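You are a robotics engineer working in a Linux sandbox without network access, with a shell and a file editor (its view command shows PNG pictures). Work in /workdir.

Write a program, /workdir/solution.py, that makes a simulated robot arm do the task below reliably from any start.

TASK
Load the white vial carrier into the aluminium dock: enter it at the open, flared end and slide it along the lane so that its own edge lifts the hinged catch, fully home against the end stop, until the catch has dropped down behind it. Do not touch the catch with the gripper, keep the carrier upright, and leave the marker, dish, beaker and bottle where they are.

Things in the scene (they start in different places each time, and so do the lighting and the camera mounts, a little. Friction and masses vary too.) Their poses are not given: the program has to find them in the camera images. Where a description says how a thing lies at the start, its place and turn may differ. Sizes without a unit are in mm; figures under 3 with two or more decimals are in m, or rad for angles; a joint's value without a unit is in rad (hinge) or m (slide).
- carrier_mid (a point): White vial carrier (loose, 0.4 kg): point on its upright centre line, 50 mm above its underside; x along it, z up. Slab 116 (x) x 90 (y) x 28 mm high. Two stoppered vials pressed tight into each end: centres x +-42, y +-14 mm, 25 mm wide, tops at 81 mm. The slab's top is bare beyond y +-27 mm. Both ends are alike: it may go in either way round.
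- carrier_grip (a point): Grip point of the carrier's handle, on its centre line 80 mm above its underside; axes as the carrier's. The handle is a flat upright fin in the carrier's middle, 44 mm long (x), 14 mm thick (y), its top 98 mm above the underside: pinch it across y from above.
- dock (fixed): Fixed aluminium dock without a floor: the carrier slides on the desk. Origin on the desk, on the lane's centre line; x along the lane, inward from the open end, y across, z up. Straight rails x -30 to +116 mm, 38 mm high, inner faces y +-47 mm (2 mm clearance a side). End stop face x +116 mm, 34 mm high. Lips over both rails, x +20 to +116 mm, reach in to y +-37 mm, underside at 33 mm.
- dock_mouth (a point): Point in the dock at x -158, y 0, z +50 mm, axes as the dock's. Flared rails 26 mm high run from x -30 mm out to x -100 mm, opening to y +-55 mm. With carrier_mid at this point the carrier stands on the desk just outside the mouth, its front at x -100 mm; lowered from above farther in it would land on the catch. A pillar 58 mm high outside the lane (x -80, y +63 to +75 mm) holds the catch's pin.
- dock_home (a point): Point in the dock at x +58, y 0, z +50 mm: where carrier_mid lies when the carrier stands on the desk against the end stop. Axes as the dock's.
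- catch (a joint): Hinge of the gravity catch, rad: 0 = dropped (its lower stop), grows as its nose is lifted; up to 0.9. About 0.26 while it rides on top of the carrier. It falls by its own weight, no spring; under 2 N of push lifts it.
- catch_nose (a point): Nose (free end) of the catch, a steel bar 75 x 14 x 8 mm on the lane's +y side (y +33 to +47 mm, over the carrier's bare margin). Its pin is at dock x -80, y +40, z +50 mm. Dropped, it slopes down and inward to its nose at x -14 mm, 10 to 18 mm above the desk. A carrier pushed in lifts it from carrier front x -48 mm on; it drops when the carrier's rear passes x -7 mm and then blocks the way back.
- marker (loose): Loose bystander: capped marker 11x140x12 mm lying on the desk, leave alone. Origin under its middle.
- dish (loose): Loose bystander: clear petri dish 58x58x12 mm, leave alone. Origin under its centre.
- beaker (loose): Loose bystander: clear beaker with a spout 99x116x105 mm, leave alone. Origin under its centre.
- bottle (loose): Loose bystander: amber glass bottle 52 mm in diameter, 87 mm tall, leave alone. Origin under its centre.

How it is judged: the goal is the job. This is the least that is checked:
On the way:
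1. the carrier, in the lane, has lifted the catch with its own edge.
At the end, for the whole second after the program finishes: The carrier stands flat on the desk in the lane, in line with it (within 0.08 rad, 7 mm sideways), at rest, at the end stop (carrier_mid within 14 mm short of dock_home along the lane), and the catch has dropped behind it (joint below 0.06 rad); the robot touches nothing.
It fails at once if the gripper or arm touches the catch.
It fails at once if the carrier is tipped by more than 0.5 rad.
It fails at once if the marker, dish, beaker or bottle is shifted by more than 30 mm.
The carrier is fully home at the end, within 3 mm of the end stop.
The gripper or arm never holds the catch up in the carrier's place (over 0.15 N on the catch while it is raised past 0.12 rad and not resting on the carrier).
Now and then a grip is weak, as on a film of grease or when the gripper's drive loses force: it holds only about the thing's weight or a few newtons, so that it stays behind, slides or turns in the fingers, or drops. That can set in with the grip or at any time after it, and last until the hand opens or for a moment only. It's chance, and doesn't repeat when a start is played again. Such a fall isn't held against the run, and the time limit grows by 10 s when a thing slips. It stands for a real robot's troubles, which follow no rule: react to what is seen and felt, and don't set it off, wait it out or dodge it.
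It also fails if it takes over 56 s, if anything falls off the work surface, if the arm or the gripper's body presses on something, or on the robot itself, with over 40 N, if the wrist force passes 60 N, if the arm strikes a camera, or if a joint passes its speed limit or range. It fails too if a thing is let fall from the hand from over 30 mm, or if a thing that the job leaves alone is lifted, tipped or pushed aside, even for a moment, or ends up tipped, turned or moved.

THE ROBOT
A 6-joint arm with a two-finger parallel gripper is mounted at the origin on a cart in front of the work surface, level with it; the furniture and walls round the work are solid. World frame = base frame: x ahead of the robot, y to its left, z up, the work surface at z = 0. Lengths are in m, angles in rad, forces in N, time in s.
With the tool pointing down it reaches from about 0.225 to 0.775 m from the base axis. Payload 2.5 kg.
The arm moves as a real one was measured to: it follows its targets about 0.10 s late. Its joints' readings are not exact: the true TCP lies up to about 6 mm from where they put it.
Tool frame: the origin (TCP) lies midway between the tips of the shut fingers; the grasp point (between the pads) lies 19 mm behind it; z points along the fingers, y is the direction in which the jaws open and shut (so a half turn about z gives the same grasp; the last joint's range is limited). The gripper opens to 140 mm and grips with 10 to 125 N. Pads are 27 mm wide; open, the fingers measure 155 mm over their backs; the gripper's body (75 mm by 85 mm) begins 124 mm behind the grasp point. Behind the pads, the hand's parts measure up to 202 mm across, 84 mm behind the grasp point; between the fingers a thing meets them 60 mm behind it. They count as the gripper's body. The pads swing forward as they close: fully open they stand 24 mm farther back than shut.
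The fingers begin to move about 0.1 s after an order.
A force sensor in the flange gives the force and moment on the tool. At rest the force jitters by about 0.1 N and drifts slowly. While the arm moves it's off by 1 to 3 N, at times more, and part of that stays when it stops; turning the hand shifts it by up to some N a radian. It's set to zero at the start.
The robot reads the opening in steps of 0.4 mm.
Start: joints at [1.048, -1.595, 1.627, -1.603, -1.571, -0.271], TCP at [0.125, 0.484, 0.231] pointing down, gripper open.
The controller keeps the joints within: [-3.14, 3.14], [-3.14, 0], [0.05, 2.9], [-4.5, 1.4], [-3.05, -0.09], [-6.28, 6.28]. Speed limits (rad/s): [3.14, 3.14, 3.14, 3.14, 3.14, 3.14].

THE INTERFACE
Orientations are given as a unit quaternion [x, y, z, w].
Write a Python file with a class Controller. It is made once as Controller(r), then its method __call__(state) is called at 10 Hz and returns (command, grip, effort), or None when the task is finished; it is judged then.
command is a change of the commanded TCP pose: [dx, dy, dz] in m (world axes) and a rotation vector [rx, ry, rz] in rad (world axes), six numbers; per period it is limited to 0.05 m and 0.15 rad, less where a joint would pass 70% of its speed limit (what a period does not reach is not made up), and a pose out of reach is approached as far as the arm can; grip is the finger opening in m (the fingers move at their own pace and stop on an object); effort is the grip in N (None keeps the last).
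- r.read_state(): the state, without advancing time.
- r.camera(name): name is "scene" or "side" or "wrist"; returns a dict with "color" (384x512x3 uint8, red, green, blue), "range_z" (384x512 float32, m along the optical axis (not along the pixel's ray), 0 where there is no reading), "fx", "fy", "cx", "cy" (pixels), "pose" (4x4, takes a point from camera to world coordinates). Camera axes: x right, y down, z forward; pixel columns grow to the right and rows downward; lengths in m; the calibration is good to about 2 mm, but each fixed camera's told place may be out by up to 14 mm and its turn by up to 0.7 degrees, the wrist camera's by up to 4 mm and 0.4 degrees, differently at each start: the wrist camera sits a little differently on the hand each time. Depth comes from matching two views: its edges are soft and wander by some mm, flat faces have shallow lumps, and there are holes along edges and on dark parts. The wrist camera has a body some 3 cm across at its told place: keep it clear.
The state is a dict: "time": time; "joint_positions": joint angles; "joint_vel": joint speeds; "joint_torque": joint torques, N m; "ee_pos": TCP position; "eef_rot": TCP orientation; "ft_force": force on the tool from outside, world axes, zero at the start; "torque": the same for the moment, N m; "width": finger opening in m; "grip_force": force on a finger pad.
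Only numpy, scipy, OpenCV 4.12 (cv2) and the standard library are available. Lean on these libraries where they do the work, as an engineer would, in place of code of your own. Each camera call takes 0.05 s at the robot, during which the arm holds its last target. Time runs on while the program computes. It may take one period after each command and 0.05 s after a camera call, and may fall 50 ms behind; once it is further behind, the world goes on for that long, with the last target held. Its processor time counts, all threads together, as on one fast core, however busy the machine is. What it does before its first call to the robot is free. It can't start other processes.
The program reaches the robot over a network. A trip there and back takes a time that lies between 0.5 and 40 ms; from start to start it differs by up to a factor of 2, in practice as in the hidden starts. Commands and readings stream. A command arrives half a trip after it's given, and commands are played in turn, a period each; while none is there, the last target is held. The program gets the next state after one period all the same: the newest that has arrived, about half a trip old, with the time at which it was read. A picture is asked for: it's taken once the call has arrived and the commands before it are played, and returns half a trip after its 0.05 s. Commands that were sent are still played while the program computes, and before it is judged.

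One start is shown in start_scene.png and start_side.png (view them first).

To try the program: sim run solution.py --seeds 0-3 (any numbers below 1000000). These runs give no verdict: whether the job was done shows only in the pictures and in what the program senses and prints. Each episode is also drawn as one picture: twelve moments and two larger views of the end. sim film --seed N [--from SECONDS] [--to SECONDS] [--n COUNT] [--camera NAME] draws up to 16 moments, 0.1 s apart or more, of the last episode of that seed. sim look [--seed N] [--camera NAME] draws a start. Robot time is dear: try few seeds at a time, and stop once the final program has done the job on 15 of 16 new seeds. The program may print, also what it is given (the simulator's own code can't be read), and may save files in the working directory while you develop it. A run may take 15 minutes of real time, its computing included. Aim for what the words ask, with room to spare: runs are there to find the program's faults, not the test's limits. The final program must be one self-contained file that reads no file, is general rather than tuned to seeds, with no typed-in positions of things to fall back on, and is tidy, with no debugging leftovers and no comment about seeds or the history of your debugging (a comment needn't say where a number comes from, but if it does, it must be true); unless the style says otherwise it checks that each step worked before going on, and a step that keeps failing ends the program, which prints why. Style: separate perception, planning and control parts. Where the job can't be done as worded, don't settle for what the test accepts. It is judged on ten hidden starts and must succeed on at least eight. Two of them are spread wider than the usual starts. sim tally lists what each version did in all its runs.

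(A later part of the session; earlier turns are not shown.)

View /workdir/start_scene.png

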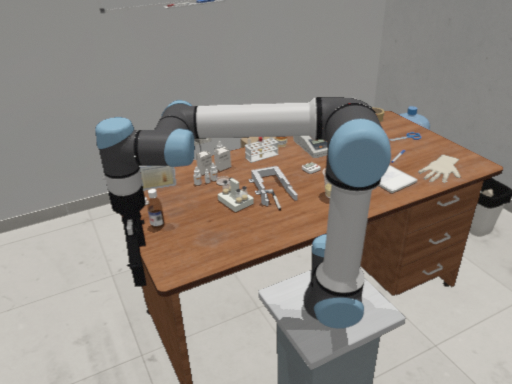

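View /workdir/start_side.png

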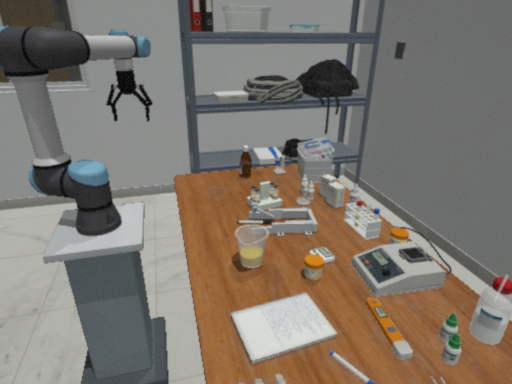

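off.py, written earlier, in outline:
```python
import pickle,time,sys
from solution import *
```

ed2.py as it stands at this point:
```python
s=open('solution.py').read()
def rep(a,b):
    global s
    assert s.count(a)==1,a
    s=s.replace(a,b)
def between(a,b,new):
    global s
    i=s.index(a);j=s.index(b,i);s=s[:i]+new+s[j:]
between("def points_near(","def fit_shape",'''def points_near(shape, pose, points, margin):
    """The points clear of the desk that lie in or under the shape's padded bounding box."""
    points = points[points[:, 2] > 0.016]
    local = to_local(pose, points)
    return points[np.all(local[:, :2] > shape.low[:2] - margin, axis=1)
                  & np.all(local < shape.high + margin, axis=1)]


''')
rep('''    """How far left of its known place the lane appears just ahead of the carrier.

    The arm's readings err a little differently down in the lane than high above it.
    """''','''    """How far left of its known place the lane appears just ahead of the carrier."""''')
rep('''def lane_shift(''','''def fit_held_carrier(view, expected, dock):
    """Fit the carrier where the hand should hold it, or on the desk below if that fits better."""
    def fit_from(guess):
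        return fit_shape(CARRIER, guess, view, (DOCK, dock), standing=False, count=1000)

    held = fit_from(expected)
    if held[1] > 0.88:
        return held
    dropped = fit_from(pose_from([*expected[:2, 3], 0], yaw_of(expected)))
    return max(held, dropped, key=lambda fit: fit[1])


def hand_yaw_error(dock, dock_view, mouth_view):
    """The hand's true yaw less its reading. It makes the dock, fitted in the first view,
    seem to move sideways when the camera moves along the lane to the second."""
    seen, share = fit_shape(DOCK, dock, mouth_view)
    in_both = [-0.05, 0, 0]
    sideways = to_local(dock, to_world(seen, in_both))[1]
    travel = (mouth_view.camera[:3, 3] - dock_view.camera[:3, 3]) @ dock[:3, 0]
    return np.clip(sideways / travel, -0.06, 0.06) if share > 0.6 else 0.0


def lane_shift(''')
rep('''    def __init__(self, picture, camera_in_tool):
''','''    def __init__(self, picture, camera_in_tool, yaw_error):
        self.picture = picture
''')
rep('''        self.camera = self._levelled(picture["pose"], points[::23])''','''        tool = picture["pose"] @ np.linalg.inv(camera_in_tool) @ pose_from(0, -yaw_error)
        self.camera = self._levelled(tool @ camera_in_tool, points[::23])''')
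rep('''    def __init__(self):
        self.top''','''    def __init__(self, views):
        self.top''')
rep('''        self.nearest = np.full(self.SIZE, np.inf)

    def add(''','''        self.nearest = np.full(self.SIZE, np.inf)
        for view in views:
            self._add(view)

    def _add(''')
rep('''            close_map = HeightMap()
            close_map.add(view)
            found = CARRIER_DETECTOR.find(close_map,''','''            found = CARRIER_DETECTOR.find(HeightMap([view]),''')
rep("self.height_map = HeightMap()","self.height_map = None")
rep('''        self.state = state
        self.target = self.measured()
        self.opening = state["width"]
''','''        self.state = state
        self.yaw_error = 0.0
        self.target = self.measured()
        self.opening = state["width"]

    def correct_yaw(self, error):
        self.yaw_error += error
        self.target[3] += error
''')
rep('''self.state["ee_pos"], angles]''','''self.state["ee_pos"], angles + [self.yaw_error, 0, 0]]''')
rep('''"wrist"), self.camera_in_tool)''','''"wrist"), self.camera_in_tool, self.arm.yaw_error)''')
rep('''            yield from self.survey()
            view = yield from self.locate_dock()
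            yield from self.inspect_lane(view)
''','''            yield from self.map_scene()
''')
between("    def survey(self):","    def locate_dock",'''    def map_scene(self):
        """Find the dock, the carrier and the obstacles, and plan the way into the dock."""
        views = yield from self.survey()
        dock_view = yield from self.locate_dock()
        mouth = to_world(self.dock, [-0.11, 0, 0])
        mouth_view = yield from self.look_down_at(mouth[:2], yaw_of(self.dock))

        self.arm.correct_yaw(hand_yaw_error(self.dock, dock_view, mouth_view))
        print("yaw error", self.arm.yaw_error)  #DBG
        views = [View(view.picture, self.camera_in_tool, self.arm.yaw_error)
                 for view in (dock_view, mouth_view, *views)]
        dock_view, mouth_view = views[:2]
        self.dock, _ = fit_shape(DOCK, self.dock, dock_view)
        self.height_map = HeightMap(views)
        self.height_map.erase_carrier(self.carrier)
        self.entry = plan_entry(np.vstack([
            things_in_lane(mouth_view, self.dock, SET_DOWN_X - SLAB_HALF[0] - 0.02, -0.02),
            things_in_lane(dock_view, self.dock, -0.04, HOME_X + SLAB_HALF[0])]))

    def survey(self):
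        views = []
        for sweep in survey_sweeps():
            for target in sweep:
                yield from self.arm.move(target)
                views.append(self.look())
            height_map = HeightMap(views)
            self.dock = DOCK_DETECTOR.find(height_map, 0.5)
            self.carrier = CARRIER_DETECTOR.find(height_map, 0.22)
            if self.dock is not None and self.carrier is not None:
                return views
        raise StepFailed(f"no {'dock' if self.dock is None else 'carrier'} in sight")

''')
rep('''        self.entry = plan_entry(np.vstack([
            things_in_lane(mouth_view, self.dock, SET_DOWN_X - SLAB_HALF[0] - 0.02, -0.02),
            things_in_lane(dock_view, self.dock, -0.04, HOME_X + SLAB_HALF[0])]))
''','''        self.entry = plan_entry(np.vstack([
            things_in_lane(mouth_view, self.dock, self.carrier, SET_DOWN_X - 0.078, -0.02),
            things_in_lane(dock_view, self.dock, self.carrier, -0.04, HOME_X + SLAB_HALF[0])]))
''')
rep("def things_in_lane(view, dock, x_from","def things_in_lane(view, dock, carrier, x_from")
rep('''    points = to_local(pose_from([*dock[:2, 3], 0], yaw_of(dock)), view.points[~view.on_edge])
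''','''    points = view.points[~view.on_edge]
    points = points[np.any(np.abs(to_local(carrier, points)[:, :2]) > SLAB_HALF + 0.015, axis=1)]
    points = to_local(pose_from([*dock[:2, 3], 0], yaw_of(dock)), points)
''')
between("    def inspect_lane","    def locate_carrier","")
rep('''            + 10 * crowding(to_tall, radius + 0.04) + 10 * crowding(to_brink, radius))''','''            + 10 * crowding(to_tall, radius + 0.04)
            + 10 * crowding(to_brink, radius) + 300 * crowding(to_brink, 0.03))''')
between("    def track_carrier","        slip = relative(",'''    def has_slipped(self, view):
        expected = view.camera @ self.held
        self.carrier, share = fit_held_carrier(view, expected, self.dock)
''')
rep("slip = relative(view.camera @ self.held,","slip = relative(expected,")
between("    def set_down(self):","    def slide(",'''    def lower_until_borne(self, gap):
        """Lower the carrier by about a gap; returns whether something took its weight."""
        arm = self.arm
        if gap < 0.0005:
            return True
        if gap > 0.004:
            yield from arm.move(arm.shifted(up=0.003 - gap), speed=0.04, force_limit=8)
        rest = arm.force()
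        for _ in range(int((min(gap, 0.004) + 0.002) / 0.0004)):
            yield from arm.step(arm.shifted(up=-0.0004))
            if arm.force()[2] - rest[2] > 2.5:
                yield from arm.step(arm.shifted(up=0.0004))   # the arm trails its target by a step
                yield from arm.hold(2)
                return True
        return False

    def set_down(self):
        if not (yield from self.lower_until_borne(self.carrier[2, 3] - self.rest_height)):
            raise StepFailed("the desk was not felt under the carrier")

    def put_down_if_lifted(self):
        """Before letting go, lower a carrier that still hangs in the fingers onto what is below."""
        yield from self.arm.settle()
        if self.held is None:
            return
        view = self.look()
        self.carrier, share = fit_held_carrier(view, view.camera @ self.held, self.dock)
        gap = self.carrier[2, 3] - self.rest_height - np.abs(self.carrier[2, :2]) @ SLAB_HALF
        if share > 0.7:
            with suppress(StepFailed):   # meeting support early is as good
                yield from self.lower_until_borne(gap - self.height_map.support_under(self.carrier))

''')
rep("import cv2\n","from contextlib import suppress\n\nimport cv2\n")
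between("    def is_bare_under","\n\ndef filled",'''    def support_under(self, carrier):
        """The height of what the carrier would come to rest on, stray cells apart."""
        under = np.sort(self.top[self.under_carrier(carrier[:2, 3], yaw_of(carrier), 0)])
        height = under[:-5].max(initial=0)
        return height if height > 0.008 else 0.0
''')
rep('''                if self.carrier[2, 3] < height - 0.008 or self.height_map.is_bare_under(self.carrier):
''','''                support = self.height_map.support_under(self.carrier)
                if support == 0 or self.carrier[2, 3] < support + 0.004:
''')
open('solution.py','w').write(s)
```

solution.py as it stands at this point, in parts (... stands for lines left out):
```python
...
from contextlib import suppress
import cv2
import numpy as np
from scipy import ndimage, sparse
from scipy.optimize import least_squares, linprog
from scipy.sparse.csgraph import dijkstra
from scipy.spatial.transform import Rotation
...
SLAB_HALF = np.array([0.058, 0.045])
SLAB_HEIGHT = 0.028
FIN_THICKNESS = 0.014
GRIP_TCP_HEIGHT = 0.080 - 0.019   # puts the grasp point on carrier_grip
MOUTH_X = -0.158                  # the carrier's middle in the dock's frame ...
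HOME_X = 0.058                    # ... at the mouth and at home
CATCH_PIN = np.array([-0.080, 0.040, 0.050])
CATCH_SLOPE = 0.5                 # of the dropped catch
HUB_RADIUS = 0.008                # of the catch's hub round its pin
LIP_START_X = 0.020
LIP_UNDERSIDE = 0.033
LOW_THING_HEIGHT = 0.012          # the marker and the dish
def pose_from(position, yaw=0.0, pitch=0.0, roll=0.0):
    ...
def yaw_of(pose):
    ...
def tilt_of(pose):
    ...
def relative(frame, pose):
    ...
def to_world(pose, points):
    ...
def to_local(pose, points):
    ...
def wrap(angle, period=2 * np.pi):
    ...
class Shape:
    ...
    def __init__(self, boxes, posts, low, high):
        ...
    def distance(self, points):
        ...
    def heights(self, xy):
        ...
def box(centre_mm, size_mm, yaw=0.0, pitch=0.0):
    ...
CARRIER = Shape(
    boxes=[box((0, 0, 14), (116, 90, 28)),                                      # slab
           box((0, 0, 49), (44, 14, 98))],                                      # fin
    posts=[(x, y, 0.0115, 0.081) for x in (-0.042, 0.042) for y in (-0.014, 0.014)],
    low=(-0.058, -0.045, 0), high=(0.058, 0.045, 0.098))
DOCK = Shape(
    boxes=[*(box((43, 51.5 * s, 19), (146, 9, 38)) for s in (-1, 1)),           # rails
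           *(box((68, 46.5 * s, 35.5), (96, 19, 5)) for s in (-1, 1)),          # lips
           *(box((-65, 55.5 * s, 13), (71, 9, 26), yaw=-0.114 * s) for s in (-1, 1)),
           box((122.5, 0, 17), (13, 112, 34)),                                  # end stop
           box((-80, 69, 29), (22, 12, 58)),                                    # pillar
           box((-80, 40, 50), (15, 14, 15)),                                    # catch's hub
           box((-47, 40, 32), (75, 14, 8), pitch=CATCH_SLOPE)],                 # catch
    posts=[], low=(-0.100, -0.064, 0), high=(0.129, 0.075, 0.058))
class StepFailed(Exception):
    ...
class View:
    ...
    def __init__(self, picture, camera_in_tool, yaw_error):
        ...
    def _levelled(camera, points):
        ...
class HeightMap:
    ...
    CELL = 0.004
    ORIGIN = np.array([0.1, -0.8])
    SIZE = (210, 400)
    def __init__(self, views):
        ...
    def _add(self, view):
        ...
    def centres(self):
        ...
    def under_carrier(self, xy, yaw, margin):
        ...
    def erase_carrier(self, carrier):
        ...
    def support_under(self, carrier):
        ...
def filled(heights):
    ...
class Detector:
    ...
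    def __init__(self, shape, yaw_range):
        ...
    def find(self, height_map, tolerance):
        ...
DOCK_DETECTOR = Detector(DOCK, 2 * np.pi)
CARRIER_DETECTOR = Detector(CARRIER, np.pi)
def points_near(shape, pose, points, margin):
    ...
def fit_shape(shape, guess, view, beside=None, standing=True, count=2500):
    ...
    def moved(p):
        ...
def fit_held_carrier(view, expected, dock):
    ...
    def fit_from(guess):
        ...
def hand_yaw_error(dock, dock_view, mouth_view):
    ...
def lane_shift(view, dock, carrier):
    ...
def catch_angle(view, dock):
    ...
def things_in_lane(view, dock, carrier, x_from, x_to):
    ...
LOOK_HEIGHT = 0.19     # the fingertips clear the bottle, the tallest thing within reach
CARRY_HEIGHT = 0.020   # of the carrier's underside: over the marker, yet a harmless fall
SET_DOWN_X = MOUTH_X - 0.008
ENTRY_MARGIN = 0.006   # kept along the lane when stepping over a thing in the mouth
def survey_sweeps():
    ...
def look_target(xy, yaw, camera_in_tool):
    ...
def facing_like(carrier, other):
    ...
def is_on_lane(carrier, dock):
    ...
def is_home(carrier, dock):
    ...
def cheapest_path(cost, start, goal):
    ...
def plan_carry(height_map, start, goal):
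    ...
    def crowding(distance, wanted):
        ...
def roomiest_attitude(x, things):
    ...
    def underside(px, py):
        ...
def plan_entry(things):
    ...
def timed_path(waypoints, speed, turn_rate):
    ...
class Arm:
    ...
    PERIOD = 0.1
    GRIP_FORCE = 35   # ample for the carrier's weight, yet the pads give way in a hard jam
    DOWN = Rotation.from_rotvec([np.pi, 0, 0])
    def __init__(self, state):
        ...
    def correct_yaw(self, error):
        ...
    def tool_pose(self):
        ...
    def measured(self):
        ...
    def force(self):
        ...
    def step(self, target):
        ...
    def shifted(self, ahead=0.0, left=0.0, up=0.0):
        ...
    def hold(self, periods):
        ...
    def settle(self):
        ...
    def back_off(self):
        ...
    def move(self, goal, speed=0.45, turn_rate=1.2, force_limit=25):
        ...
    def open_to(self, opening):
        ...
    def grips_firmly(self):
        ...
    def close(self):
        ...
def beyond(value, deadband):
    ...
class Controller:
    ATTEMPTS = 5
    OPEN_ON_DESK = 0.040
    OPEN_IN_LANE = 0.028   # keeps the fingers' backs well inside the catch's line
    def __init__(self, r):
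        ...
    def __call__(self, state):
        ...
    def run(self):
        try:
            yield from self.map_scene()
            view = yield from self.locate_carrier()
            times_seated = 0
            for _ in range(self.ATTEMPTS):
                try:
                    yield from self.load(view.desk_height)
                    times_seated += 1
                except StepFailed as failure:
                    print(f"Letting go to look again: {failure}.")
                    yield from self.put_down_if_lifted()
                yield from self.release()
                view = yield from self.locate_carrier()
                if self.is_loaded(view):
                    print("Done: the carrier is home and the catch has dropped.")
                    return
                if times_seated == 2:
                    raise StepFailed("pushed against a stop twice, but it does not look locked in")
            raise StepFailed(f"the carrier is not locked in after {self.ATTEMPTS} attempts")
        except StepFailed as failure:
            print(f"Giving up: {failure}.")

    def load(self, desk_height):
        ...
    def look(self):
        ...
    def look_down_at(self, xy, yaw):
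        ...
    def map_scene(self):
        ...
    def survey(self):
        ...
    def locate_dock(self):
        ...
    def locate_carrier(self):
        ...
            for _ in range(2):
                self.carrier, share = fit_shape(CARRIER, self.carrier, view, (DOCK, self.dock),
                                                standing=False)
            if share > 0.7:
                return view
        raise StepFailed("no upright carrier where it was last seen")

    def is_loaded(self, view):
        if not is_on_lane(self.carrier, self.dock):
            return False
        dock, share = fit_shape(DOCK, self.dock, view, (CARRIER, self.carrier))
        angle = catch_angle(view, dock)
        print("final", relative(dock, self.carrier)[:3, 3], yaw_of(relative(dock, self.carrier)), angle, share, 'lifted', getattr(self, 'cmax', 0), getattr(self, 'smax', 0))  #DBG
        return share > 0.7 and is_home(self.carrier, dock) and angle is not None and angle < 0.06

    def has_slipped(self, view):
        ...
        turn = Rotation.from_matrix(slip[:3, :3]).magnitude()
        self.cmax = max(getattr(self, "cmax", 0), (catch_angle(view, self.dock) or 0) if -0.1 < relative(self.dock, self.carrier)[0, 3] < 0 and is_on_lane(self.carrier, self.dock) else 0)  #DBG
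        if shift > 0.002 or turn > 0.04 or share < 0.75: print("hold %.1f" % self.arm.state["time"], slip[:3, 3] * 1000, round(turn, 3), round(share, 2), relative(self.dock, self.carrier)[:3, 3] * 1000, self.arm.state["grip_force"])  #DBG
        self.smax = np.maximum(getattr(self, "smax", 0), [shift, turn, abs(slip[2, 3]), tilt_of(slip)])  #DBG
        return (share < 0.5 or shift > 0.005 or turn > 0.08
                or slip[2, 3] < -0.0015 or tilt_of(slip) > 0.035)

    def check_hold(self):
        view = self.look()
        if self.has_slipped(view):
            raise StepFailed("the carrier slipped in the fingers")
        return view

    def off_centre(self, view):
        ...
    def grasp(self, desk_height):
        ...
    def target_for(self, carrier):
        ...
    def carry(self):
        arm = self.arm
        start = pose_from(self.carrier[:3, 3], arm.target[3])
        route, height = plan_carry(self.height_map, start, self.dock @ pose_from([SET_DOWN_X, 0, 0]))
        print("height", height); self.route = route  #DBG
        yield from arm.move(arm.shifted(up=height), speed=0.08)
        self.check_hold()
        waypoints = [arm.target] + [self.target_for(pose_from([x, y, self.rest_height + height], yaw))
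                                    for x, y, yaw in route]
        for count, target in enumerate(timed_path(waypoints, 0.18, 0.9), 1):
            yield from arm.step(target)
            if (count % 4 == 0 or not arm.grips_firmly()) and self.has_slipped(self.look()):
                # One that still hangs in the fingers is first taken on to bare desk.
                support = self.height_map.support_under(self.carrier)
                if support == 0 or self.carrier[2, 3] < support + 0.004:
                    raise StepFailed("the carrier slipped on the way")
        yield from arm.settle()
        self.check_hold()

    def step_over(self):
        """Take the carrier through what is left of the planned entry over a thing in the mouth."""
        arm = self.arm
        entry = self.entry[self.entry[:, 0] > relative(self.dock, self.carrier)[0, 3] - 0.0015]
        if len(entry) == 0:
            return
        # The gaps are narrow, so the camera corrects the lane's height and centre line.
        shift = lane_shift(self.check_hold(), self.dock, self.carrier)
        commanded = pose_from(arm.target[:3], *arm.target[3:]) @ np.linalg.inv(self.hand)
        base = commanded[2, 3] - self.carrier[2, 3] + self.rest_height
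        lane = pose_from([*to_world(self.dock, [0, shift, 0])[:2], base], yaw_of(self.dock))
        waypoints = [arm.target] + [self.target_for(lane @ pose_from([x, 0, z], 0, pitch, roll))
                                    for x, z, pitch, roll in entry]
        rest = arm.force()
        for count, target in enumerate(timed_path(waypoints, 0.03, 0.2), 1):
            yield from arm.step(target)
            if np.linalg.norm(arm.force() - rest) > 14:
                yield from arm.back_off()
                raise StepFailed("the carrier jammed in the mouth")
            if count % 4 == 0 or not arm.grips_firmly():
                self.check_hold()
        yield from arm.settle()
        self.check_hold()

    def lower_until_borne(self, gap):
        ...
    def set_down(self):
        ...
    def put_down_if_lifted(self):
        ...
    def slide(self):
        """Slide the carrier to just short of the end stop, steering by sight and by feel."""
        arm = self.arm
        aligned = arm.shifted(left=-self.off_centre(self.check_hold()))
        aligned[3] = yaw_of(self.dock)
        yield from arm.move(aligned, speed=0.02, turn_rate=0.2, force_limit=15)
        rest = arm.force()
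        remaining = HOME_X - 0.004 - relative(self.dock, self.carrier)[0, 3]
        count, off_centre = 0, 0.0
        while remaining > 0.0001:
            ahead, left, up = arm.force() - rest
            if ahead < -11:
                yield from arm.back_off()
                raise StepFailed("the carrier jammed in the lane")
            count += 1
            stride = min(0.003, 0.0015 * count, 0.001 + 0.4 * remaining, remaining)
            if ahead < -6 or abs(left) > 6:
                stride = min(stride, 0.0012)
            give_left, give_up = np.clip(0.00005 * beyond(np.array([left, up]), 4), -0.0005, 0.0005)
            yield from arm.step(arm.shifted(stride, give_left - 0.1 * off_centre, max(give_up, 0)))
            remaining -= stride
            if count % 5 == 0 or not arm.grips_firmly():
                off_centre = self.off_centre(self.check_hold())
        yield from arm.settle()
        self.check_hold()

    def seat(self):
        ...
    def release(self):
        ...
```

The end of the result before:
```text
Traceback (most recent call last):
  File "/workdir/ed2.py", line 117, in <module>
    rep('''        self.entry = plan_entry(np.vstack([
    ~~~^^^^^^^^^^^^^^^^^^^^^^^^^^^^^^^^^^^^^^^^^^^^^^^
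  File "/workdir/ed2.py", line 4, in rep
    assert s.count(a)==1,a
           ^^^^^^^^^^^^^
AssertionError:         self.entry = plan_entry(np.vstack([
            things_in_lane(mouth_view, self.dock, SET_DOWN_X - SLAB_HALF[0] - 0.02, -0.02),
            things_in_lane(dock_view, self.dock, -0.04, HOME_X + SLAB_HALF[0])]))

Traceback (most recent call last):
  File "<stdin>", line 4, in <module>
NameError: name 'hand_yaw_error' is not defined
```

```bash
cd /workdir; python3 - <<'E'
s=open('ed2.py').read()
l='between("    def inspect_lane","    def locate_carrier","")\n'
s=s.replace(l,'').replace('between("def points_near(',l+'between("def points_near(',1)
open('ed2.py','w').write(s)
E
python3 ed2.py
python3 - <<'E'
from off import *
for f in('578_88','623_94','553_188','495_237'):
    d=pickle.load(open(f'data/r_{f}.pkl','rb'));P=d['pics'];c=d['cit']
    e=hand_yaw_error(d['dock'],View(P[3][1],c,0),View(P[4][1],c,0));D,_=fit_shape(DOCK,d['dock'],View(P[3][1],c,e));o=[]
    for a in P[7:-1]:
        v=View(a[1],c,e);C,q=fit_held_carrier(v,v.camera@a[4],D)
        if abs(relative(D,C)[1,3])<.008:o.append([relative(D,C)[0,3]*1000,lane_shift(v,D,C)*1000,q*100])
    print(e,yaw_of(D)-yaw_of(d['dock']));print(np.round(o,1)[::3].T)
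d=pickle.load(open('data/r_559_196.pkl','rb'))
for a in d['pics'][7:9]:
    v=View(a[1],d['cit'],0);C,q=fit_held_carrier(v,v.camera@a[4],d['dock']);print(C[2],q)
E
```

```text
-0.022238649341648088 -0.02211241596523872
[[-169.5 -166.5 -136.9 -102.5  -66.3  -62.4  -21.9   23.6   53.7]
 [  -0.     0.1    0.1    0.1    0.    -0.3    0.1   -0.5   -0.5]
 [  96.2   97.1   95.7   91.9   82.2   84.6   88.4   96.3   95. ]]
-0.021792654696111833 -0.021580183888025052
[[-169.1 -167.  -139.  -103.7  -70.6  -68.1  -27.8   17.4   53.7]
 [   1.     0.7    0.7    0.5    0.2    0.5    0.2   -0.1    0.3]
 [  93.9   95.4   96.3   90.2   81.6   81.9   89.4   96.5   95.4]]
-0.021243823998091316 -0.021242374505281186
[[-188.1 -157.2 -112.4  -67.6  -22.    23.4   54.4]
 [   1.5    1.3    1.     0.7   -0.1    0.7    0.1]
 [  95.8   96.4   92.9   80.8   90.6   97.    96.4]]
-0.022574830627601537 -0.02257515639456764
[[-165.5 -140.2  -95.2  -50.4   -5.    39.6]
 [  -0.5   -0.8   -0.4   -0.4   -0.2    0.2]
 [  93.4   94.9   90.5   84.9   91.2   94.1]]
[0.005  0.0009 1.     0.0012] 0.959
[0.0039 0.0003 1.     0.0012] 0.956
```

```bash
cd /workdir; cat > inj.py <<'E'

_D=Controller
class Controller(_D):
    mode=0
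    def __call__(s,st):
        o=super().__call__(st)
        if o is None: return o
        n=s.log[-1][0]
        if s.mode==0 and s.dock is not None:
            x=to_local(s.dock,st['ee_pos'])[0]
            if COND: s.mode=1;print('LOOSEN',st['time'],x)
        if s.mode==1:
            if o[1]>0.02: s.mode=2
            else: return o[0],0.0155,o[2]
        return o
E
t(){ (cat solution.py tail.py; sed "s/COND/$2/" inj.py) > devi.py; sim run devi.py --seeds $1 | grep -v -e match; }
t 12 "n.endswith('carry') and x<-0.05"; t 13 "n.endswith('slide') and x>-0.085"; t 10 "n.endswith('step_over') and x>-0.11"
```

```text
seed 12: ran (41.38 s, 1.21 s of it while the program computed)
  peaks (forces smoothed over 0.04 s; joint_speed as a share of its limit): {'wrist_N': 12.73, 'joint_speed': 0.28}
  printed:
    yaw error -0.020562751742565104
    grasp 0.012852 0.9776 [-0.0011  0.0021  0.0551] [ 0.0023 -0.0009  1.      0.0015] 0.014480347737546029 -0.006138147022910823
    height 0.02
    LOOSEN 14.4 -0.05253315503500542
    hold 14.7 [  3.1747  -2.4345 -17.1868] 0.042 0.96 [-71.2505 360.3403   2.8753] 0.9513591974973679
    Letting go to look again: the carrier slipped on the way.
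    grasp 0.012852 0.9744 [-0.0015  0.0017  0.0552] [ 0.0048 -0.0004  1.      0.0014] 0.009470350383671722 -0.006046833208231295
    height 0.02
    final [0.0582 0.0006 0.0002] 0.0014119389341788265 -0.0018990323249424845 0.937584803256445 lifted 0.25484618690710276 [0.0176 0.0424 0.0172 0.0421]
    Done: the carrier is home and the catch has dropped.
    data/r_584_207.pkl (array([ 0.5841, -0.2073]), np.float64(-0.12350921188691989))
seed 12 drawn, picture: /workdir/pics/film_19_12.png
1 run
seed 13: ran (42.3 s, 1.02 s of it while the program computed)
  peaks (forces smoothed over 0.04 s; joint_speed as a share of its limit): {'wrist_N': 13.73, 'joint_speed': 0.33}
  printed:
    yaw error -0.018153437136538247
    grasp 0.012852 0.9704 [-0.0008  0.0016  0.0575] [0.0015 0.0024 1.     0.0011] 0.006557850635642237 -0.003696319559577055
    height 0.02
    LOOSEN 24.4917 -0.0839273201043465
    hold 24.8 [-2.6051  1.2215 -0.4094] 0.028 0.84 [-80.4617   1.3751   0.3632] 0.0
    hold 25.0 [-5.6838  1.7362 -0.5639] 0.022 0.83 [-80.5988   1.8201   0.2309] 0.0
    Letting go to look again: the carrier slipped in the fingers.
    final [-0.0804  0.0006  0.    ] 0.003922072086143073 0.19368312140897598 0.7929553264604811 lifted 0.20347767218550183 [0.006  0.0276 0.0006 0.026 ]
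    grasp 0.012852 0.8270422535211268 [-0.0011  0.0021  0.0581] [0.0088 0.0107 0.9999 0.0011] 0.0006782263645858239 -0.003111703460699
    final [0.0579 0.0011 0.0003] 0.0091495521218087 0.0012865480324702472 0.9429160935350757 lifted 0.2591246887930924 [0.006  0.0276 0.0006 0.026 ]
    Done: the carrier is home and the catch has dropped.
    data/r_603_230.pkl (array([ 0.6032, -0.2309]), np.float64(-0.09244790848456036))
seed 13 drawn, picture: /workdir/pics/film_20_13.png
1 run
seed 10: ran (41.64 s, 1.09 s of it while the program computed)
  peaks (forces smoothed over 0.04 s; joint_speed as a share of its limit): {'wrist_N': 20.19, 'joint_speed': 0.33}
  printed:
    yaw error -0.022016152067512413
    things [-0.244  -0.0299  0.005 ] [-0.1249  0.0386  0.0136] tip [-0.1249  0.0328  0.0067] clear 0.0034999999999999988
    grasp 0.012852 0.9716 [-0.0016 -0.0012  0.0525] [ 0.0045 -0.0007  1.      0.0012] 0.01959106296401425 -0.008543095015789703
    height 0.024341706
    LOOSEN 20.275 -0.10945579580195436
    hold 20.5 [ 1.7391  2.5912 -5.4705] 0.046 0.95 [-113.0656    2.6674    8.586 ] 0.37990713492035866
    Letting go to look again: the carrier slipped in the fingers.
    final [-0.1109  0.0024  0.0086] 0.02024803735954215 0.002379648316377714 0.8888888888888888 lifted 0 [0.0063 0.0459 0.0055 0.0459]
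    grasp 0.012852 0.9467032967032967 [-0.009  -0.0023  0.0521] [-0.1307  0.0094  0.9914  0.0099] 0.01753978902025631 -0.008298301598955393
    final [ 0.0589 -0.0003  0.0003] 0.006918325485568166 0.0014493688962510243 0.937879810938555 lifted 0.2769567771771195 [0.0063 0.0459 0.0055 0.0459]
    Done: the carrier is home and the catch has dropped.
    data/r_578_87.pkl (array([0.5781, 0.0876]), np.float64(-0.017326195281730333))
seed 10 drawn, picture: /workdir/pics/film_21_10.png
1 run
```

```bash
cd /workdir; head -8 ed.py > ed2.py; cat >> ed2.py <<'E'
rep('''    def check_hold(self):''','''    def is_look_due(self, count):
        """A picture stalls the arm, so take one every few periods, more often if the grip feels weak."""
        return count % (4 if self.arm.grips_firmly() else 2) == 0

    def check_hold(self):''')
rep("if (count % 4 == 0 or not arm.grips_firmly()) and","if self.is_look_due(count) and")
rep("if count % 4 == 0 or not arm.grips_firmly():","if self.is_look_due(count):")
rep("if count % 5 == 0 or not arm.grips_firmly():","if self.is_look_due(count):")
rep('''                if self.is_loaded(view):
                    print("Done: the carrier is home and the catch has dropped.")
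''','''                if self.confirm_loaded(view):
''')
rep("def is_loaded(self, view):\n",'def confirm_loaded(self, view):\n        """Whether the view shows the carrier at home with the catch down; says so if it does."""\n')
rep('''        return share > 0.7 and is_home(self.carrier, dock) and angle is not None and angle < 0.06
''','''        if share < 0.7 or not is_home(self.carrier, dock) or angle is None or angle > 0.06:
            return False
        gap = HOME_X - relative(dock, self.carrier)[0, 3]
        print(f"Done: gap to the end stop {1000 * gap:.1f} mm, catch at {angle:.3f} rad.")
        return True
''')
open('solution.py','w').write(s)
E
python3 ed2.py; cp solution.py dbg_solution.py; sed -i '/#DBG/d' solution.py; awk 'length>102{print FILENAME": "FNR}' solution.py; sed -n '275,$p' solution.py
```

```text
solution.py: 452
solution.py: 723
solution.py: 752
                        np.zeros(4 if standing else 6), loss="cauchy", f_scale=0.002,
                        x_scale=0.005, ftol=1e-4, gtol=None, max_nfev=25)
    return moved(fit.x), np.mean(np.abs(fit.fun) < 0.003)


def fit_held_carrier(view, expected, dock):
    """Fit the carrier where the hand should hold it, or on the desk below if that fits better."""
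    def fit_from(guess):
        return fit_shape(CARRIER, guess, view, (DOCK, dock), standing=False, count=1000)

    held = fit_from(expected)
    if held[1] > 0.88:
        return held
    dropped = fit_from(pose_from([*expected[:2, 3], 0], yaw_of(expected)))
    return max(held, dropped, key=lambda fit: fit[1])


def hand_yaw_error(dock, dock_view, mouth_view):
    """The hand's true yaw less its reading. It makes the dock, fitted in the first view,
    seem to move sideways when the camera moves along the lane to the second."""
    seen, share = fit_shape(DOCK, dock, mouth_view)
    in_both = [-0.05, 0, 0]
    sideways = to_local(dock, to_world(seen, in_both))[1]
    travel = (mouth_view.camera[:3, 3] - dock_view.camera[:3, 3]) @ dock[:3, 0]
    return np.clip(sideways / travel, -0.06, 0.06) if share > 0.6 else 0.0


def lane_shift(view, dock, carrier):
    """How far left of its known place the lane appears just ahead of the carrier."""
    seen, share = fit_shape(DOCK, dock, view, (CARRIER, carrier), count=1200)
    ahead = to_world(carrier, [0.08, 0, 0])
    shift = to_local(dock, ahead)[1] - to_local(seen, ahead)[1]
    return shift if share > 0.6 and abs(shift) < 0.005 else 0.0


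def catch_angle(view, dock):
    """The catch's hinge angle from the slope of its upper face, or None if that is hidden."""
    x, y, z = (to_local(dock, view.points[view.points[:, 2] > 0.008]) - CATCH_PIN).T
    reach = np.hypot(x, z)
    on_bar = (np.abs(y) < 0.003) & (x > 0.025) & (x < 0.058) & (reach < 0.07)
    if on_bar.sum() < 20:
        return None
    return CATCH_SLOPE + np.median(np.arctan2(z, x)[on_bar] - np.arcsin(0.004 / reach[on_bar]))


def things_in_lane(view, dock, carrier, x_from, x_to):
    """Points, in the dock's frame, of whatever lies in a stretch of the carrier's way in."""
    cell = 0.002
    points = view.points[~view.on_edge]
    points = points[np.any(np.abs(to_local(carrier, points)[:, :2]) > SLAB_HALF + 0.015, axis=1)]
    points = to_local(pose_from([*dock[:2, 3], 0], yaw_of(dock)), points)
    x, y, z = points.T
    points = points[(x > x_from) & (x < x_to) & (np.abs(y) < 0.07) & (z > 0.005)]
    if len(points):
        to_dock = np.min([DOCK.distance(points * [1, 1, 0] + [0, 0, height])
                          for height in np.arange(0.012, 0.055, 0.006)], axis=0)
        points = points[to_dock > 0.005]
    cells = tuple(((points[:, :2] - [x_from, -0.07]) / cell).astype(int).T)
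    covered = np.zeros((int((x_to - x_from) / cell) + 1, 71), bool)
    covered[cells] = True
    blobs, _ = ndimage.label(ndimage.binary_opening(covered, np.ones((2, 2))))
    solid = (blobs > 0) & (np.bincount(blobs.ravel())[blobs] >= 15)
    return points[solid[cells] & (np.abs(points[:, 1]) < SLAB_HALF[1] + 0.005)]


# ------------------------------------------------------------------ planning
# A hand target is [x, y, z, yaw, pitch, roll]; without pitch and roll the fingers point down.

LOOK_HEIGHT = 0.19     # the fingertips clear the bottle, the tallest thing within reach
CARRY_HEIGHT = 0.020   # of the carrier's underside: over the marker, yet a harmless fall
SET_DOWN_X = MOUTH_X - 0.008
ENTRY_MARGIN = 0.006   # kept along the lane when stepping over a thing in the mouth


def survey_sweeps():
    """Hand targets for looking straight down on the reachable desk: its middle, then its rim."""
    sweeps = ([(0.53, 0.30), (0.53, 0.02), (0.53, -0.26)],
              [(0.48, -0.46), (0.64, -0.12), (0.64, 0.18)])
    return [[np.array([x, y, 0.35, 0, -0.2, 0]) for x, y in sweep] for sweep in sweeps]


def look_target(xy, yaw, camera_in_tool):
    """The hand target that puts the camera right above a place."""
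    offset = to_world(pose_from(0, yaw), camera_in_tool[:3, 3] * [1, -1, -1])
    return np.array([*(xy - offset[:2]), LOOK_HEIGHT, yaw, 0, 0])


def facing_like(carrier, other):
    """The carrier's pose on the desk, taking as its front the end nearer to another pose's yaw."""
    yaw = yaw_of(other) + wrap(yaw_of(carrier) - yaw_of(other), np.pi)
    return pose_from([*carrier[:2, 3], 0], yaw)


def is_on_lane(carrier, dock):
    """Whether the carrier can be taken straight in from where it is."""
    pose = relative(dock, carrier)
    x, y, z = pose[:3, 3]
    return (MOUTH_X - 0.02 < x < HOME_X + 0.01 and abs(y) < 0.015 and z < 0.016
            and abs(yaw_of(pose)) < 0.25)


def is_home(carrier, dock):
    pose = relative(dock, carrier)
    x, y, z = pose[:3, 3]
    return x > HOME_X - 0.0015 and abs(y) < 0.004 and abs(z) < 0.003 and abs(yaw_of(pose)) < 0.06


def cheapest_path(cost, start, goal):
    """The cells of the cheapest 8-connected path across a cost grid."""
    index = np.arange(cost.size).reshape(cost.shape)
    links = [(index[:-1], index[1:], 1), (index[:, :-1], index[:, 1:], 1),
             (index[:-1, :-1], index[1:, 1:], 2 ** 0.5), (index[:-1, 1:], index[1:, :-1], 2 ** 0.5)]
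    graph = sum(sparse.csr_matrix((length * (cost.flat[a] + cost.flat[b]).ravel(),
                                   (a.ravel(), b.ravel())), shape=(cost.size,) * 2)
                for a, b, length in links)
    _, previous = dijkstra(graph, directed=False, indices=index[goal], return_predecessors=True)
    path = [index[start]]
    while previous[path[-1]] >= 0:
        path.append(previous[path[-1]])
    return np.column_stack(np.unravel_index(path, cost.shape))


def plan_carry(height_map, start, goal):
    """Waypoints [x, y, yaw] between two carrier poses, and the height to carry at.

    The route stays over bare desk where it can, so that a slipping carrier lands on nothing.
    """
    heights, cell = filled(height_map.top), HeightMap.CELL
    radius = np.hypot(*SLAB_HALF)
    to_any = cell * ndimage.distance_transform_edt(heights < 0.007)
    to_tall = cell * ndimage.distance_transform_edt(heights < CARRY_HEIGHT)
    to_brink = cell * ndimage.distance_transform_edt(
        ndimage.binary_closing(np.isfinite(height_map.top), iterations=3))

    def crowding(distance, wanted):
        return (np.maximum(wanted - distance, 0) / 0.03) ** 2

    cost = (1 + 3 * np.minimum(crowding(to_any, radius + 0.03), 4)
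            + 10 * crowding(to_tall, radius + 0.04)
            + 10 * crowding(to_brink, radius) + 300 * crowding(to_brink, 0.03))
    ends = np.array([start[:2, 3], goal[:2, 3]])
    cells = cheapest_path(cost, *map(tuple, np.rint((ends - HeightMap.ORIGIN) / cell).astype(int)))
    cells = np.pad(cells, ((12, 12), (0, 0)), mode="edge")
    xy = ndimage.gaussian_filter1d(HeightMap.ORIGIN + cell * cells, 5, axis=0, mode="nearest")
    xy += np.linspace(ends[0] - xy[0], ends[1] - xy[-1], len(xy))

    # Turn where there is room to.
    room = np.clip(to_tall[tuple(cells.T)] - radius - 0.005, 0.0005, 0.02)
    progress = np.cumsum(room) - room[0]
    yaw = yaw_of(start) + wrap(yaw_of(goal) - yaw_of(start)) * progress / progress[-1]
    route = np.c_[xy, yaw]

    swept = np.any([height_map.under_carrier(p[:2], p[2], 0.005) for p in route[::4]], axis=0)
    for p in route[[0, -1]]:
        swept &= ~height_map.under_carrier(p[:2], p[2], 0.008)
    return route, max(CARRY_HEIGHT, heights[swept].max(initial=0) + 0.012)


def roomiest_attitude(x, things):
    """The [z, pitch, roll] of a carrier at x in the lane that best clears the things below
    it and the catch's hub and the lips above it, and the clearance which that leaves."""
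    half_length, half_width = SLAB_HALF
    reach = half_length + ENTRY_MARGIN
    below = [(px, py, LOW_THING_HEIGHT) for px, py in things if abs(px - x) < reach]
    above = []
    if abs(CATCH_PIN[0] - x) < reach + HUB_RADIUS / 2:
        above += [(CATCH_PIN[0], y, CATCH_PIN[2] - HUB_RADIUS) for y in (0.033, half_width)]
    if x + reach + 0.003 > LIP_START_X:
        above += [(LIP_START_X, y, LIP_UNDERSIDE) for y in (-half_width, half_width)]

    # Unknowns: z, pitch, roll, clearance. For small angles the underside's height is linear in them.
    def underside(px, py):
        return np.array([1, x - px, py, 0])

    clearance = np.array([0, 0, 0, 1])
    limits = ([(clearance - underside(px, py), -top) for px, py, top in below]
              + [(clearance + underside(px, py), z - SLAB_HEIGHT) for px, py, z in above]
              + [(clearance / 2 - underside(x + half_length, y), 0) for y in (-half_width, half_width)])
    # Clearance counts most; ties go to low, unrolled, and nose down only while over something.
    best = linprog([0.01, -0.001 if below else 0.001, -0.002, -1], *zip(*limits),
                   bounds=[(0, CARRY_HEIGHT), (0, 0.16), (-0.04, 0), (None, 0.004)])
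    return best.x[:3], best.x[3]


def plan_entry(things):
    """Carrier poses [x, z, pitch, roll] in the dock that enter the mouth nose down over a low
    thing lying there, and end level beyond it. There are none if the way in is bare."""
    if len(things) == 0:
        return np.empty((0, 4))
    if np.percentile(things[:, 2], 95) > LOW_THING_HEIGHT + 0.004:
        raise StepFailed("a tall thing that must be left alone stands in the dock's way in")
    places = np.unique(np.round(things[:, :2] / 0.002), axis=0) * 0.002
    clear_x = max(places[:, 0].max() + SLAB_HALF[0] + ENTRY_MARGIN + 0.0001, SET_DOWN_X)
    stations = np.r_[np.arange(SET_DOWN_X, clear_x, ENTRY_MARGIN / 2), clear_x]
    attitudes, clearances = zip(*(roomiest_attitude(x, places) for x in stations))
    if min(clearances) < 0.001:
        raise StepFailed("a thing that must be left alone lies too far in the lane to get past")
    return np.c_[stations, attitudes]


def timed_path(waypoints, speed, turn_rate):
    """Hand targets, one for each period, that follow waypoints with a smooth start and stop."""
    steps = np.diff(waypoints, axis=0)
    durations = np.hypot(np.linalg.norm(steps[:, :3], axis=1) / speed,
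                         np.linalg.norm(steps[:, 3:], axis=1) / turn_rate)
    times = np.r_[0, np.cumsum(durations)]
    pace = np.convolve(np.ones(int(times[-1] / Arm.PERIOD) + 1), [1, 2, 2, 1])
    samples = times[-1] * np.cumsum(pace) / pace.sum()
    return np.column_stack([np.interp(samples, times, column) for column in np.transpose(waypoints)])


# ------------------------------------------------------------------- control
# Motions are generators that yield one (command, grip, effort) for each period.

class Arm:
    """Turns absolute hand targets into the robot's incremental commands."""
    PERIOD = 0.1
    GRIP_FORCE = 35   # ample for the carrier's weight, yet the pads give way in a hard jam
    DOWN = Rotation.from_rotvec([np.pi, 0, 0])

    def __init__(self, state):
        self.state = state
        self.yaw_error = 0.0
        self.target = self.measured()
        self.opening = state["width"]

    def correct_yaw(self, error):
        self.yaw_error += error
        self.target[3] += error

    def tool_pose(self):
        pose = pose_from(self.state["ee_pos"])
        pose[:3, :3] = Rotation.from_quat(self.state["eef_rot"]).as_matrix()
        return pose

    def measured(self):
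        angles = (Rotation.from_quat(self.state["eef_rot"]) * self.DOWN).as_euler("ZYX")
        return np.r_[self.state["ee_pos"], angles + [self.yaw_error, 0, 0]]

    def force(self):
        """The force on the tool: ahead (the camera's side), to the left, and up."""
        return to_local(pose_from(0, self.target[3]), self.state["ft_force"])

    def step(self, target):
        old, new = (Rotation.from_euler("ZYX", t[3:]) for t in (self.target, target))
        command = np.r_[target[:3] - self.target[:3], (new * old.inv()).as_rotvec()]
        self.target = np.array(target)
        yield command, self.opening, self.GRIP_FORCE

    def shifted(self, ahead=0.0, left=0.0, up=0.0):
        return self.target + [*to_world(pose_from(0, self.target[3]), [ahead, left, up]), 0, 0, 0]

    def hold(self, periods):
        for _ in range(periods):
            yield from self.step(self.target)

    def settle(self):
        for _ in range(8):
            yield from self.hold(1)
            if np.abs(self.state["joint_vel"]).max() < 0.015:
                return

    def back_off(self):
        """Drop what the arm has not reached yet, and draw back a little."""
        yield from self.step(self.measured() + self.shifted(ahead=-0.003) - self.target)

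    def move(self, goal, speed=0.45, turn_rate=1.2, force_limit=25):
        """Move in a straight line; stops at an unexpected force."""
        rest = np.array(self.state["ft_force"])
        goal = np.r_[goal[:3], self.target[3] + wrap(goal[3] - self.target[3]), goal[4:]]
        for target in timed_path([self.target, goal], speed, turn_rate):
            yield from self.step(target)
            if np.linalg.norm(self.state["ft_force"] - rest) > force_limit:
                yield from self.step(self.measured())
                raise StepFailed("the hand met something on its way")
        yield from self.settle()
        error = np.abs(self.measured() - self.target)
        if error[:3].max() > 0.002 or np.abs(wrap(error[3:])).max() > 0.01:
            self.target = self.measured()   # the robot drops what it could not reach

    def open_to(self, opening):
        self.opening = opening
        for _ in range(20):
            if abs(self.state["width"] - opening) < 0.003:
                return
            yield from self.hold(1)
        raise StepFailed("the fingers are blocked")

    def grips_firmly(self):
        return (abs(self.state["width"] - FIN_THICKNESS) < 0.004
                and self.state["grip_force"] > self.GRIP_FORCE / 2)

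    def close(self):
        self.opening = 0.0
        yield from self.hold(3)
        for _ in range(15):
            width = self.state["width"]
            yield from self.hold(1)
            if abs(self.state["width"] - width) < 0.0002:
                return


def beyond(value, deadband):
    return value - np.clip(value, -deadband, deadband)


class Controller:
    ATTEMPTS = 5
    OPEN_ON_DESK = 0.040
    OPEN_IN_LANE = 0.028   # keeps the fingers' backs well inside the catch's line

    def __init__(self, r):
        self.robot = r
        self.arm = Arm(r.read_state())
        self.camera_in_tool = relative(self.arm.tool_pose(), r.camera("wrist")["pose"])
        self.height_map = None
        self.dock = None
        self.carrier = None
        self.entry = None
        self.held = None        # the carrier's pose in the camera's frame when it was gripped
        self.hand = None        # the hand's pose in the carrier's frame
        self.rest_height = 0.0  # the height that the camera gives a carrier standing on the desk
        self.side_error = 0.0   # how far left of the jaws' middle the camera sees a gripped fin
        self.steps = self.run()

    def __call__(self, state):
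        self.arm.state = state
        return next(self.steps, None)

    def run(self):
        try:
            yield from self.map_scene()
            view = yield from self.locate_carrier()
            times_seated = 0
            for _ in range(self.ATTEMPTS):
                try:
                    yield from self.load(view.desk_height)
                    times_seated += 1
                except StepFailed as failure:
                    print(f"Letting go to look again: {failure}.")
                    yield from self.put_down_if_lifted()
                yield from self.release()
                view = yield from self.locate_carrier()
                if self.confirm_loaded(view):
                    return
                if times_seated == 2:
                    raise StepFailed("pushed against a stop twice, but it does not look locked in")
            raise StepFailed(f"the carrier is not locked in after {self.ATTEMPTS} attempts")
        except StepFailed as failure:
            print(f"Giving up: {failure}.")

    def load(self, desk_height):
        yield from self.grasp(desk_height)
        if not is_on_lane(self.carrier, self.dock):
            yield from self.carry()
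        yield from self.step_over()
        yield from self.set_down()
        yield from self.slide()
        yield from self.seat()

    # Looking

    def look(self):
        return View(self.robot.camera("wrist"), self.camera_in_tool, self.arm.yaw_error)

    def look_down_at(self, xy, yaw):
        yield from self.arm.move(look_target(xy, yaw, self.camera_in_tool))
        return self.look()

    def map_scene(self):
        """Find the dock, the carrier and the obstacles, and plan the way into the dock."""
        views = yield from self.survey()
        dock_view = yield from self.locate_dock()
        mouth = to_world(self.dock, [-0.11, 0, 0])
        mouth_view = yield from self.look_down_at(mouth[:2], yaw_of(self.dock))

        self.arm.correct_yaw(hand_yaw_error(self.dock, dock_view, mouth_view))
        views = [View(view.picture, self.camera_in_tool, self.arm.yaw_error)
                 for view in (dock_view, mouth_view, *views)]
        dock_view, mouth_view = views[:2]
        self.dock, _ = fit_shape(DOCK, self.dock, dock_view)
        self.height_map = HeightMap(views)
        self.height_map.erase_carrier(self.carrier)
        self.entry = plan_entry(np.vstack([
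            things_in_lane(mouth_view, self.dock, self.carrier, SET_DOWN_X - 0.078, -0.02),
            things_in_lane(dock_view, self.dock, self.carrier, -0.04, HOME_X + SLAB_HALF[0])]))

    def survey(self):
        views = []
        for sweep in survey_sweeps():
            for target in sweep:
                yield from self.arm.move(target)
                views.append(self.look())
            height_map = HeightMap(views)
            self.dock = DOCK_DETECTOR.find(height_map, 0.5)
            self.carrier = CARRIER_DETECTOR.find(height_map, 0.22)
            if self.dock is not None and self.carrier is not None:
                return views
        raise StepFailed(f"no {'dock' if self.dock is None else 'carrier'} in sight")

    def locate_dock(self):
        """Look with the hand turned as it will be in the lane, so that the camera's errors cancel."""
        for _ in range(3):
            middle = to_world(self.dock, [0.035, 0, 0])
            view = yield from self.look_down_at(middle[:2], yaw_of(self.dock))
            for _ in range(2):
                self.dock, share = fit_shape(DOCK, self.dock, view)
            if share > 0.7:
                return view
        raise StepFailed("the dock does not look right from close by")

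    def locate_carrier(self):
        for _ in range(3):
            self.carrier = facing_like(self.carrier, self.dock)
            centre = to_world(self.carrier, [-0.015, 0, 0])   # at home this takes in the catch
            view = yield from self.look_down_at(centre[:2], yaw_of(self.carrier))
            found = CARRIER_DETECTOR.find(HeightMap([view]), 0.35)
            if found is not None:
                self.carrier = facing_like(found, self.carrier)
            for _ in range(2):
                self.carrier, share = fit_shape(CARRIER, self.carrier, view, (DOCK, self.dock),
                                                standing=False)
            if share > 0.7:
                return view
        raise StepFailed("no upright carrier where it was last seen")

    def confirm_loaded(self, view):
        """Whether the view shows the carrier at home with the catch down; says so if it does."""
        if not is_on_lane(self.carrier, self.dock):
            return False
        dock, share = fit_shape(DOCK, self.dock, view, (CARRIER, self.carrier))
        angle = catch_angle(view, dock)
        if share < 0.7 or not is_home(self.carrier, dock) or angle is None or angle > 0.06:
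            return False
        gap = HOME_X - relative(dock, self.carrier)[0, 3]
        print(f"Done: gap to the end stop {1000 * gap:.1f} mm, catch at {angle:.3f} rad.")
        return True

    def has_slipped(self, view):
        expected = view.camera @ self.held
        self.carrier, share = fit_held_carrier(view, expected, self.dock)
        slip = relative(expected, self.carrier)
        shift = np.linalg.norm(slip[:3, 3])
        turn = Rotation.from_matrix(slip[:3, :3]).magnitude()
        return (share < 0.5 or shift > 0.005 or turn > 0.08
                or slip[2, 3] < -0.0015 or tilt_of(slip) > 0.035)

    def is_look_due(self, count):
        """A picture stalls the arm, so take one every few periods, more often if the grip feels weak."""
        return count % (4 if self.arm.grips_firmly() else 2) == 0

    def check_hold(self):
        view = self.look()
        if self.has_slipped(view):
            raise StepFailed("the carrier slipped in the fingers")
        return view

    def off_centre(self, view):
        """How far the carrier is to the left of the lane's centre line."""
        return relative(self.dock, self.carrier)[1, 3] - lane_shift(view, self.dock, self.carrier)

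    # Handling

    def grasp(self, desk_height):
        arm = self.arm
        self.held = None
        on_lane = is_on_lane(self.carrier, self.dock)
        arm.opening = self.OPEN_IN_LANE if on_lane else self.OPEN_ON_DESK
        grip = np.r_[to_world(self.carrier, [0, -self.side_error, desk_height + GRIP_TCP_HEIGHT]),
                     yaw_of(self.carrier), 0, 0]
        yield from arm.move(np.r_[grip[:2], LOOK_HEIGHT, grip[3:]])
        yield from arm.open_to(arm.opening)
        yield from arm.move(grip, speed=0.1, force_limit=12)
        yield from arm.close()
        if abs(arm.state["width"] - FIN_THICKNESS) > 0.004:
            raise StepFailed("the fingers did not close on the handle")
        view = self.look()
        self.carrier, share = fit_shape(CARRIER, self.carrier, view, (DOCK, self.dock), standing=False)
        if share < 0.5:
            raise StepFailed("the carrier is not to be seen in the hand")
        self.held = relative(view.camera, self.carrier)
        carrier = self.carrier
        if tilt_of(carrier) < 0.02 and carrier[2, 3] < 0.003:
            # The desk levels the carrier and the pads square it more exactly than the camera sees.
            carrier = pose_from(carrier[:3, 3], arm.target[3])
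            self.rest_height = carrier[2, 3]
        self.hand = relative(carrier, pose_from(arm.target[:3], arm.target[3]))
        self.side_error = -self.hand[1, 3]

    def target_for(self, carrier):
        """The hand target that gives the held carrier a pose."""
        hand = carrier @ self.hand
        yaw, pitch, roll = Rotation.from_matrix(hand[:3, :3]).as_euler("ZYX")
        return np.r_[hand[:3, 3], self.arm.target[3] + wrap(yaw - self.arm.target[3]), pitch, roll]

    def carry(self):
        arm = self.arm
        start = pose_from(self.carrier[:3, 3], arm.target[3])
        route, height = plan_carry(self.height_map, start, self.dock @ pose_from([SET_DOWN_X, 0, 0]))
        yield from arm.move(arm.shifted(up=height), speed=0.08)
        self.check_hold()
        waypoints = [arm.target] + [self.target_for(pose_from([x, y, self.rest_height + height], yaw))
                                    for x, y, yaw in route]
        for count, target in enumerate(timed_path(waypoints, 0.18, 0.9), 1):
            yield from arm.step(target)
            if self.is_look_due(count) and self.has_slipped(self.look()):
                # One that still hangs in the fingers is first taken on to bare desk.
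                support = self.height_map.support_under(self.carrier)
                if support == 0 or self.carrier[2, 3] < support + 0.004:
                    raise StepFailed("the carrier slipped on the way")
        yield from arm.settle()
        self.check_hold()

    def step_over(self):
        """Take the carrier through what is left of the planned entry over a thing in the mouth."""
        arm = self.arm
        entry = self.entry[self.entry[:, 0] > relative(self.dock, self.carrier)[0, 3] - 0.0015]
        if len(entry) == 0:
            return
        # The gaps are narrow, so the camera corrects the lane's height and centre line.
        shift = lane_shift(self.check_hold(), self.dock, self.carrier)
        commanded = pose_from(arm.target[:3], *arm.target[3:]) @ np.linalg.inv(self.hand)
        base = commanded[2, 3] - self.carrier[2, 3] + self.rest_height
        lane = pose_from([*to_world(self.dock, [0, shift, 0])[:2], base], yaw_of(self.dock))
        waypoints = [arm.target] + [self.target_for(lane @ pose_from([x, 0, z], 0, pitch, roll))
                                    for x, z, pitch, roll in entry]
        rest = arm.force()
        for count, target in enumerate(timed_path(waypoints, 0.03, 0.2), 1):
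            yield from arm.step(target)
            if np.linalg.norm(arm.force() - rest) > 14:
                yield from arm.back_off()
                raise StepFailed("the carrier jammed in the mouth")
            if self.is_look_due(count):
                self.check_hold()
        yield from arm.settle()
        self.check_hold()

    def lower_until_borne(self, gap):
        """Lower the carrier by about a gap; returns whether something took its weight."""
        arm = self.arm
        if gap < 0.0005:
            return True
        if gap > 0.004:
            yield from arm.move(arm.shifted(up=0.003 - gap), speed=0.04, force_limit=8)
        rest = arm.force()
        for _ in range(int((min(gap, 0.004) + 0.002) / 0.0004)):
            yield from arm.step(arm.shifted(up=-0.0004))
            if arm.force()[2] - rest[2] > 2.5:
                yield from arm.step(arm.shifted(up=0.0004))   # the arm trails its target by a step
                yield from arm.hold(2)
                return True
        return False

    def set_down(self):
        if not (yield from self.lower_until_borne(self.carrier[2, 3] - self.rest_height)):
            raise StepFailed("the desk was not felt under the carrier")

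    def put_down_if_lifted(self):
        """Before letting go, lower a carrier that still hangs in the fingers onto what is below."""
        yield from self.arm.settle()
        if self.held is None:
            return
        view = self.look()
        self.carrier, share = fit_held_carrier(view, view.camera @ self.held, self.dock)
        gap = self.carrier[2, 3] - self.rest_height - np.abs(self.carrier[2, :2]) @ SLAB_HALF
        if share > 0.7:
            with suppress(StepFailed):   # meeting support early is as good
                yield from self.lower_until_borne(gap - self.height_map.support_under(self.carrier))

    def slide(self):
        """Slide the carrier to just short of the end stop, steering by sight and by feel."""
        arm = self.arm
        aligned = arm.shifted(left=-self.off_centre(self.check_hold()))
        aligned[3] = yaw_of(self.dock)
        yield from arm.move(aligned, speed=0.02, turn_rate=0.2, force_limit=15)
        rest = arm.force()
        remaining = HOME_X - 0.004 - relative(self.dock, self.carrier)[0, 3]
        count, off_centre = 0, 0.0
        while remaining > 0.0001:
            ahead, left, up = arm.force() - rest
            if ahead < -11:
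                yield from arm.back_off()
                raise StepFailed("the carrier jammed in the lane")
            count += 1
            stride = min(0.003, 0.0015 * count, 0.001 + 0.4 * remaining, remaining)
            if ahead < -6 or abs(left) > 6:
                stride = min(stride, 0.0012)
            give_left, give_up = np.clip(0.00005 * beyond(np.array([left, up]), 4), -0.0005, 0.0005)
            yield from arm.step(arm.shifted(stride, give_left - 0.1 * off_centre, max(give_up, 0)))
            remaining -= stride
            if self.is_look_due(count):
                off_centre = self.off_centre(self.check_hold())
        yield from arm.settle()
        self.check_hold()

    def seat(self):
        """Creep on until the end stop pushes back."""
        arm = self.arm
        rest = arm.force()
        gap = HOME_X - relative(self.dock, self.carrier)[0, 3]
        for _ in range(int((gap + 0.004) / 0.0005)):
            yield from arm.step(arm.shifted(ahead=0.0005))
            if arm.force()[0] - rest[0] < -7:
                yield from arm.step(arm.shifted(ahead=-0.0005))
                yield from arm.hold(1)
                return
        raise StepFailed("the end stop was not felt")

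    def release(self):
        arm = self.arm
        self.held = None
        yield from arm.open_to(self.OPEN_IN_LANE)
        yield from arm.move(arm.shifted(up=LOOK_HEIGHT - arm.target[2]), speed=0.2)
```

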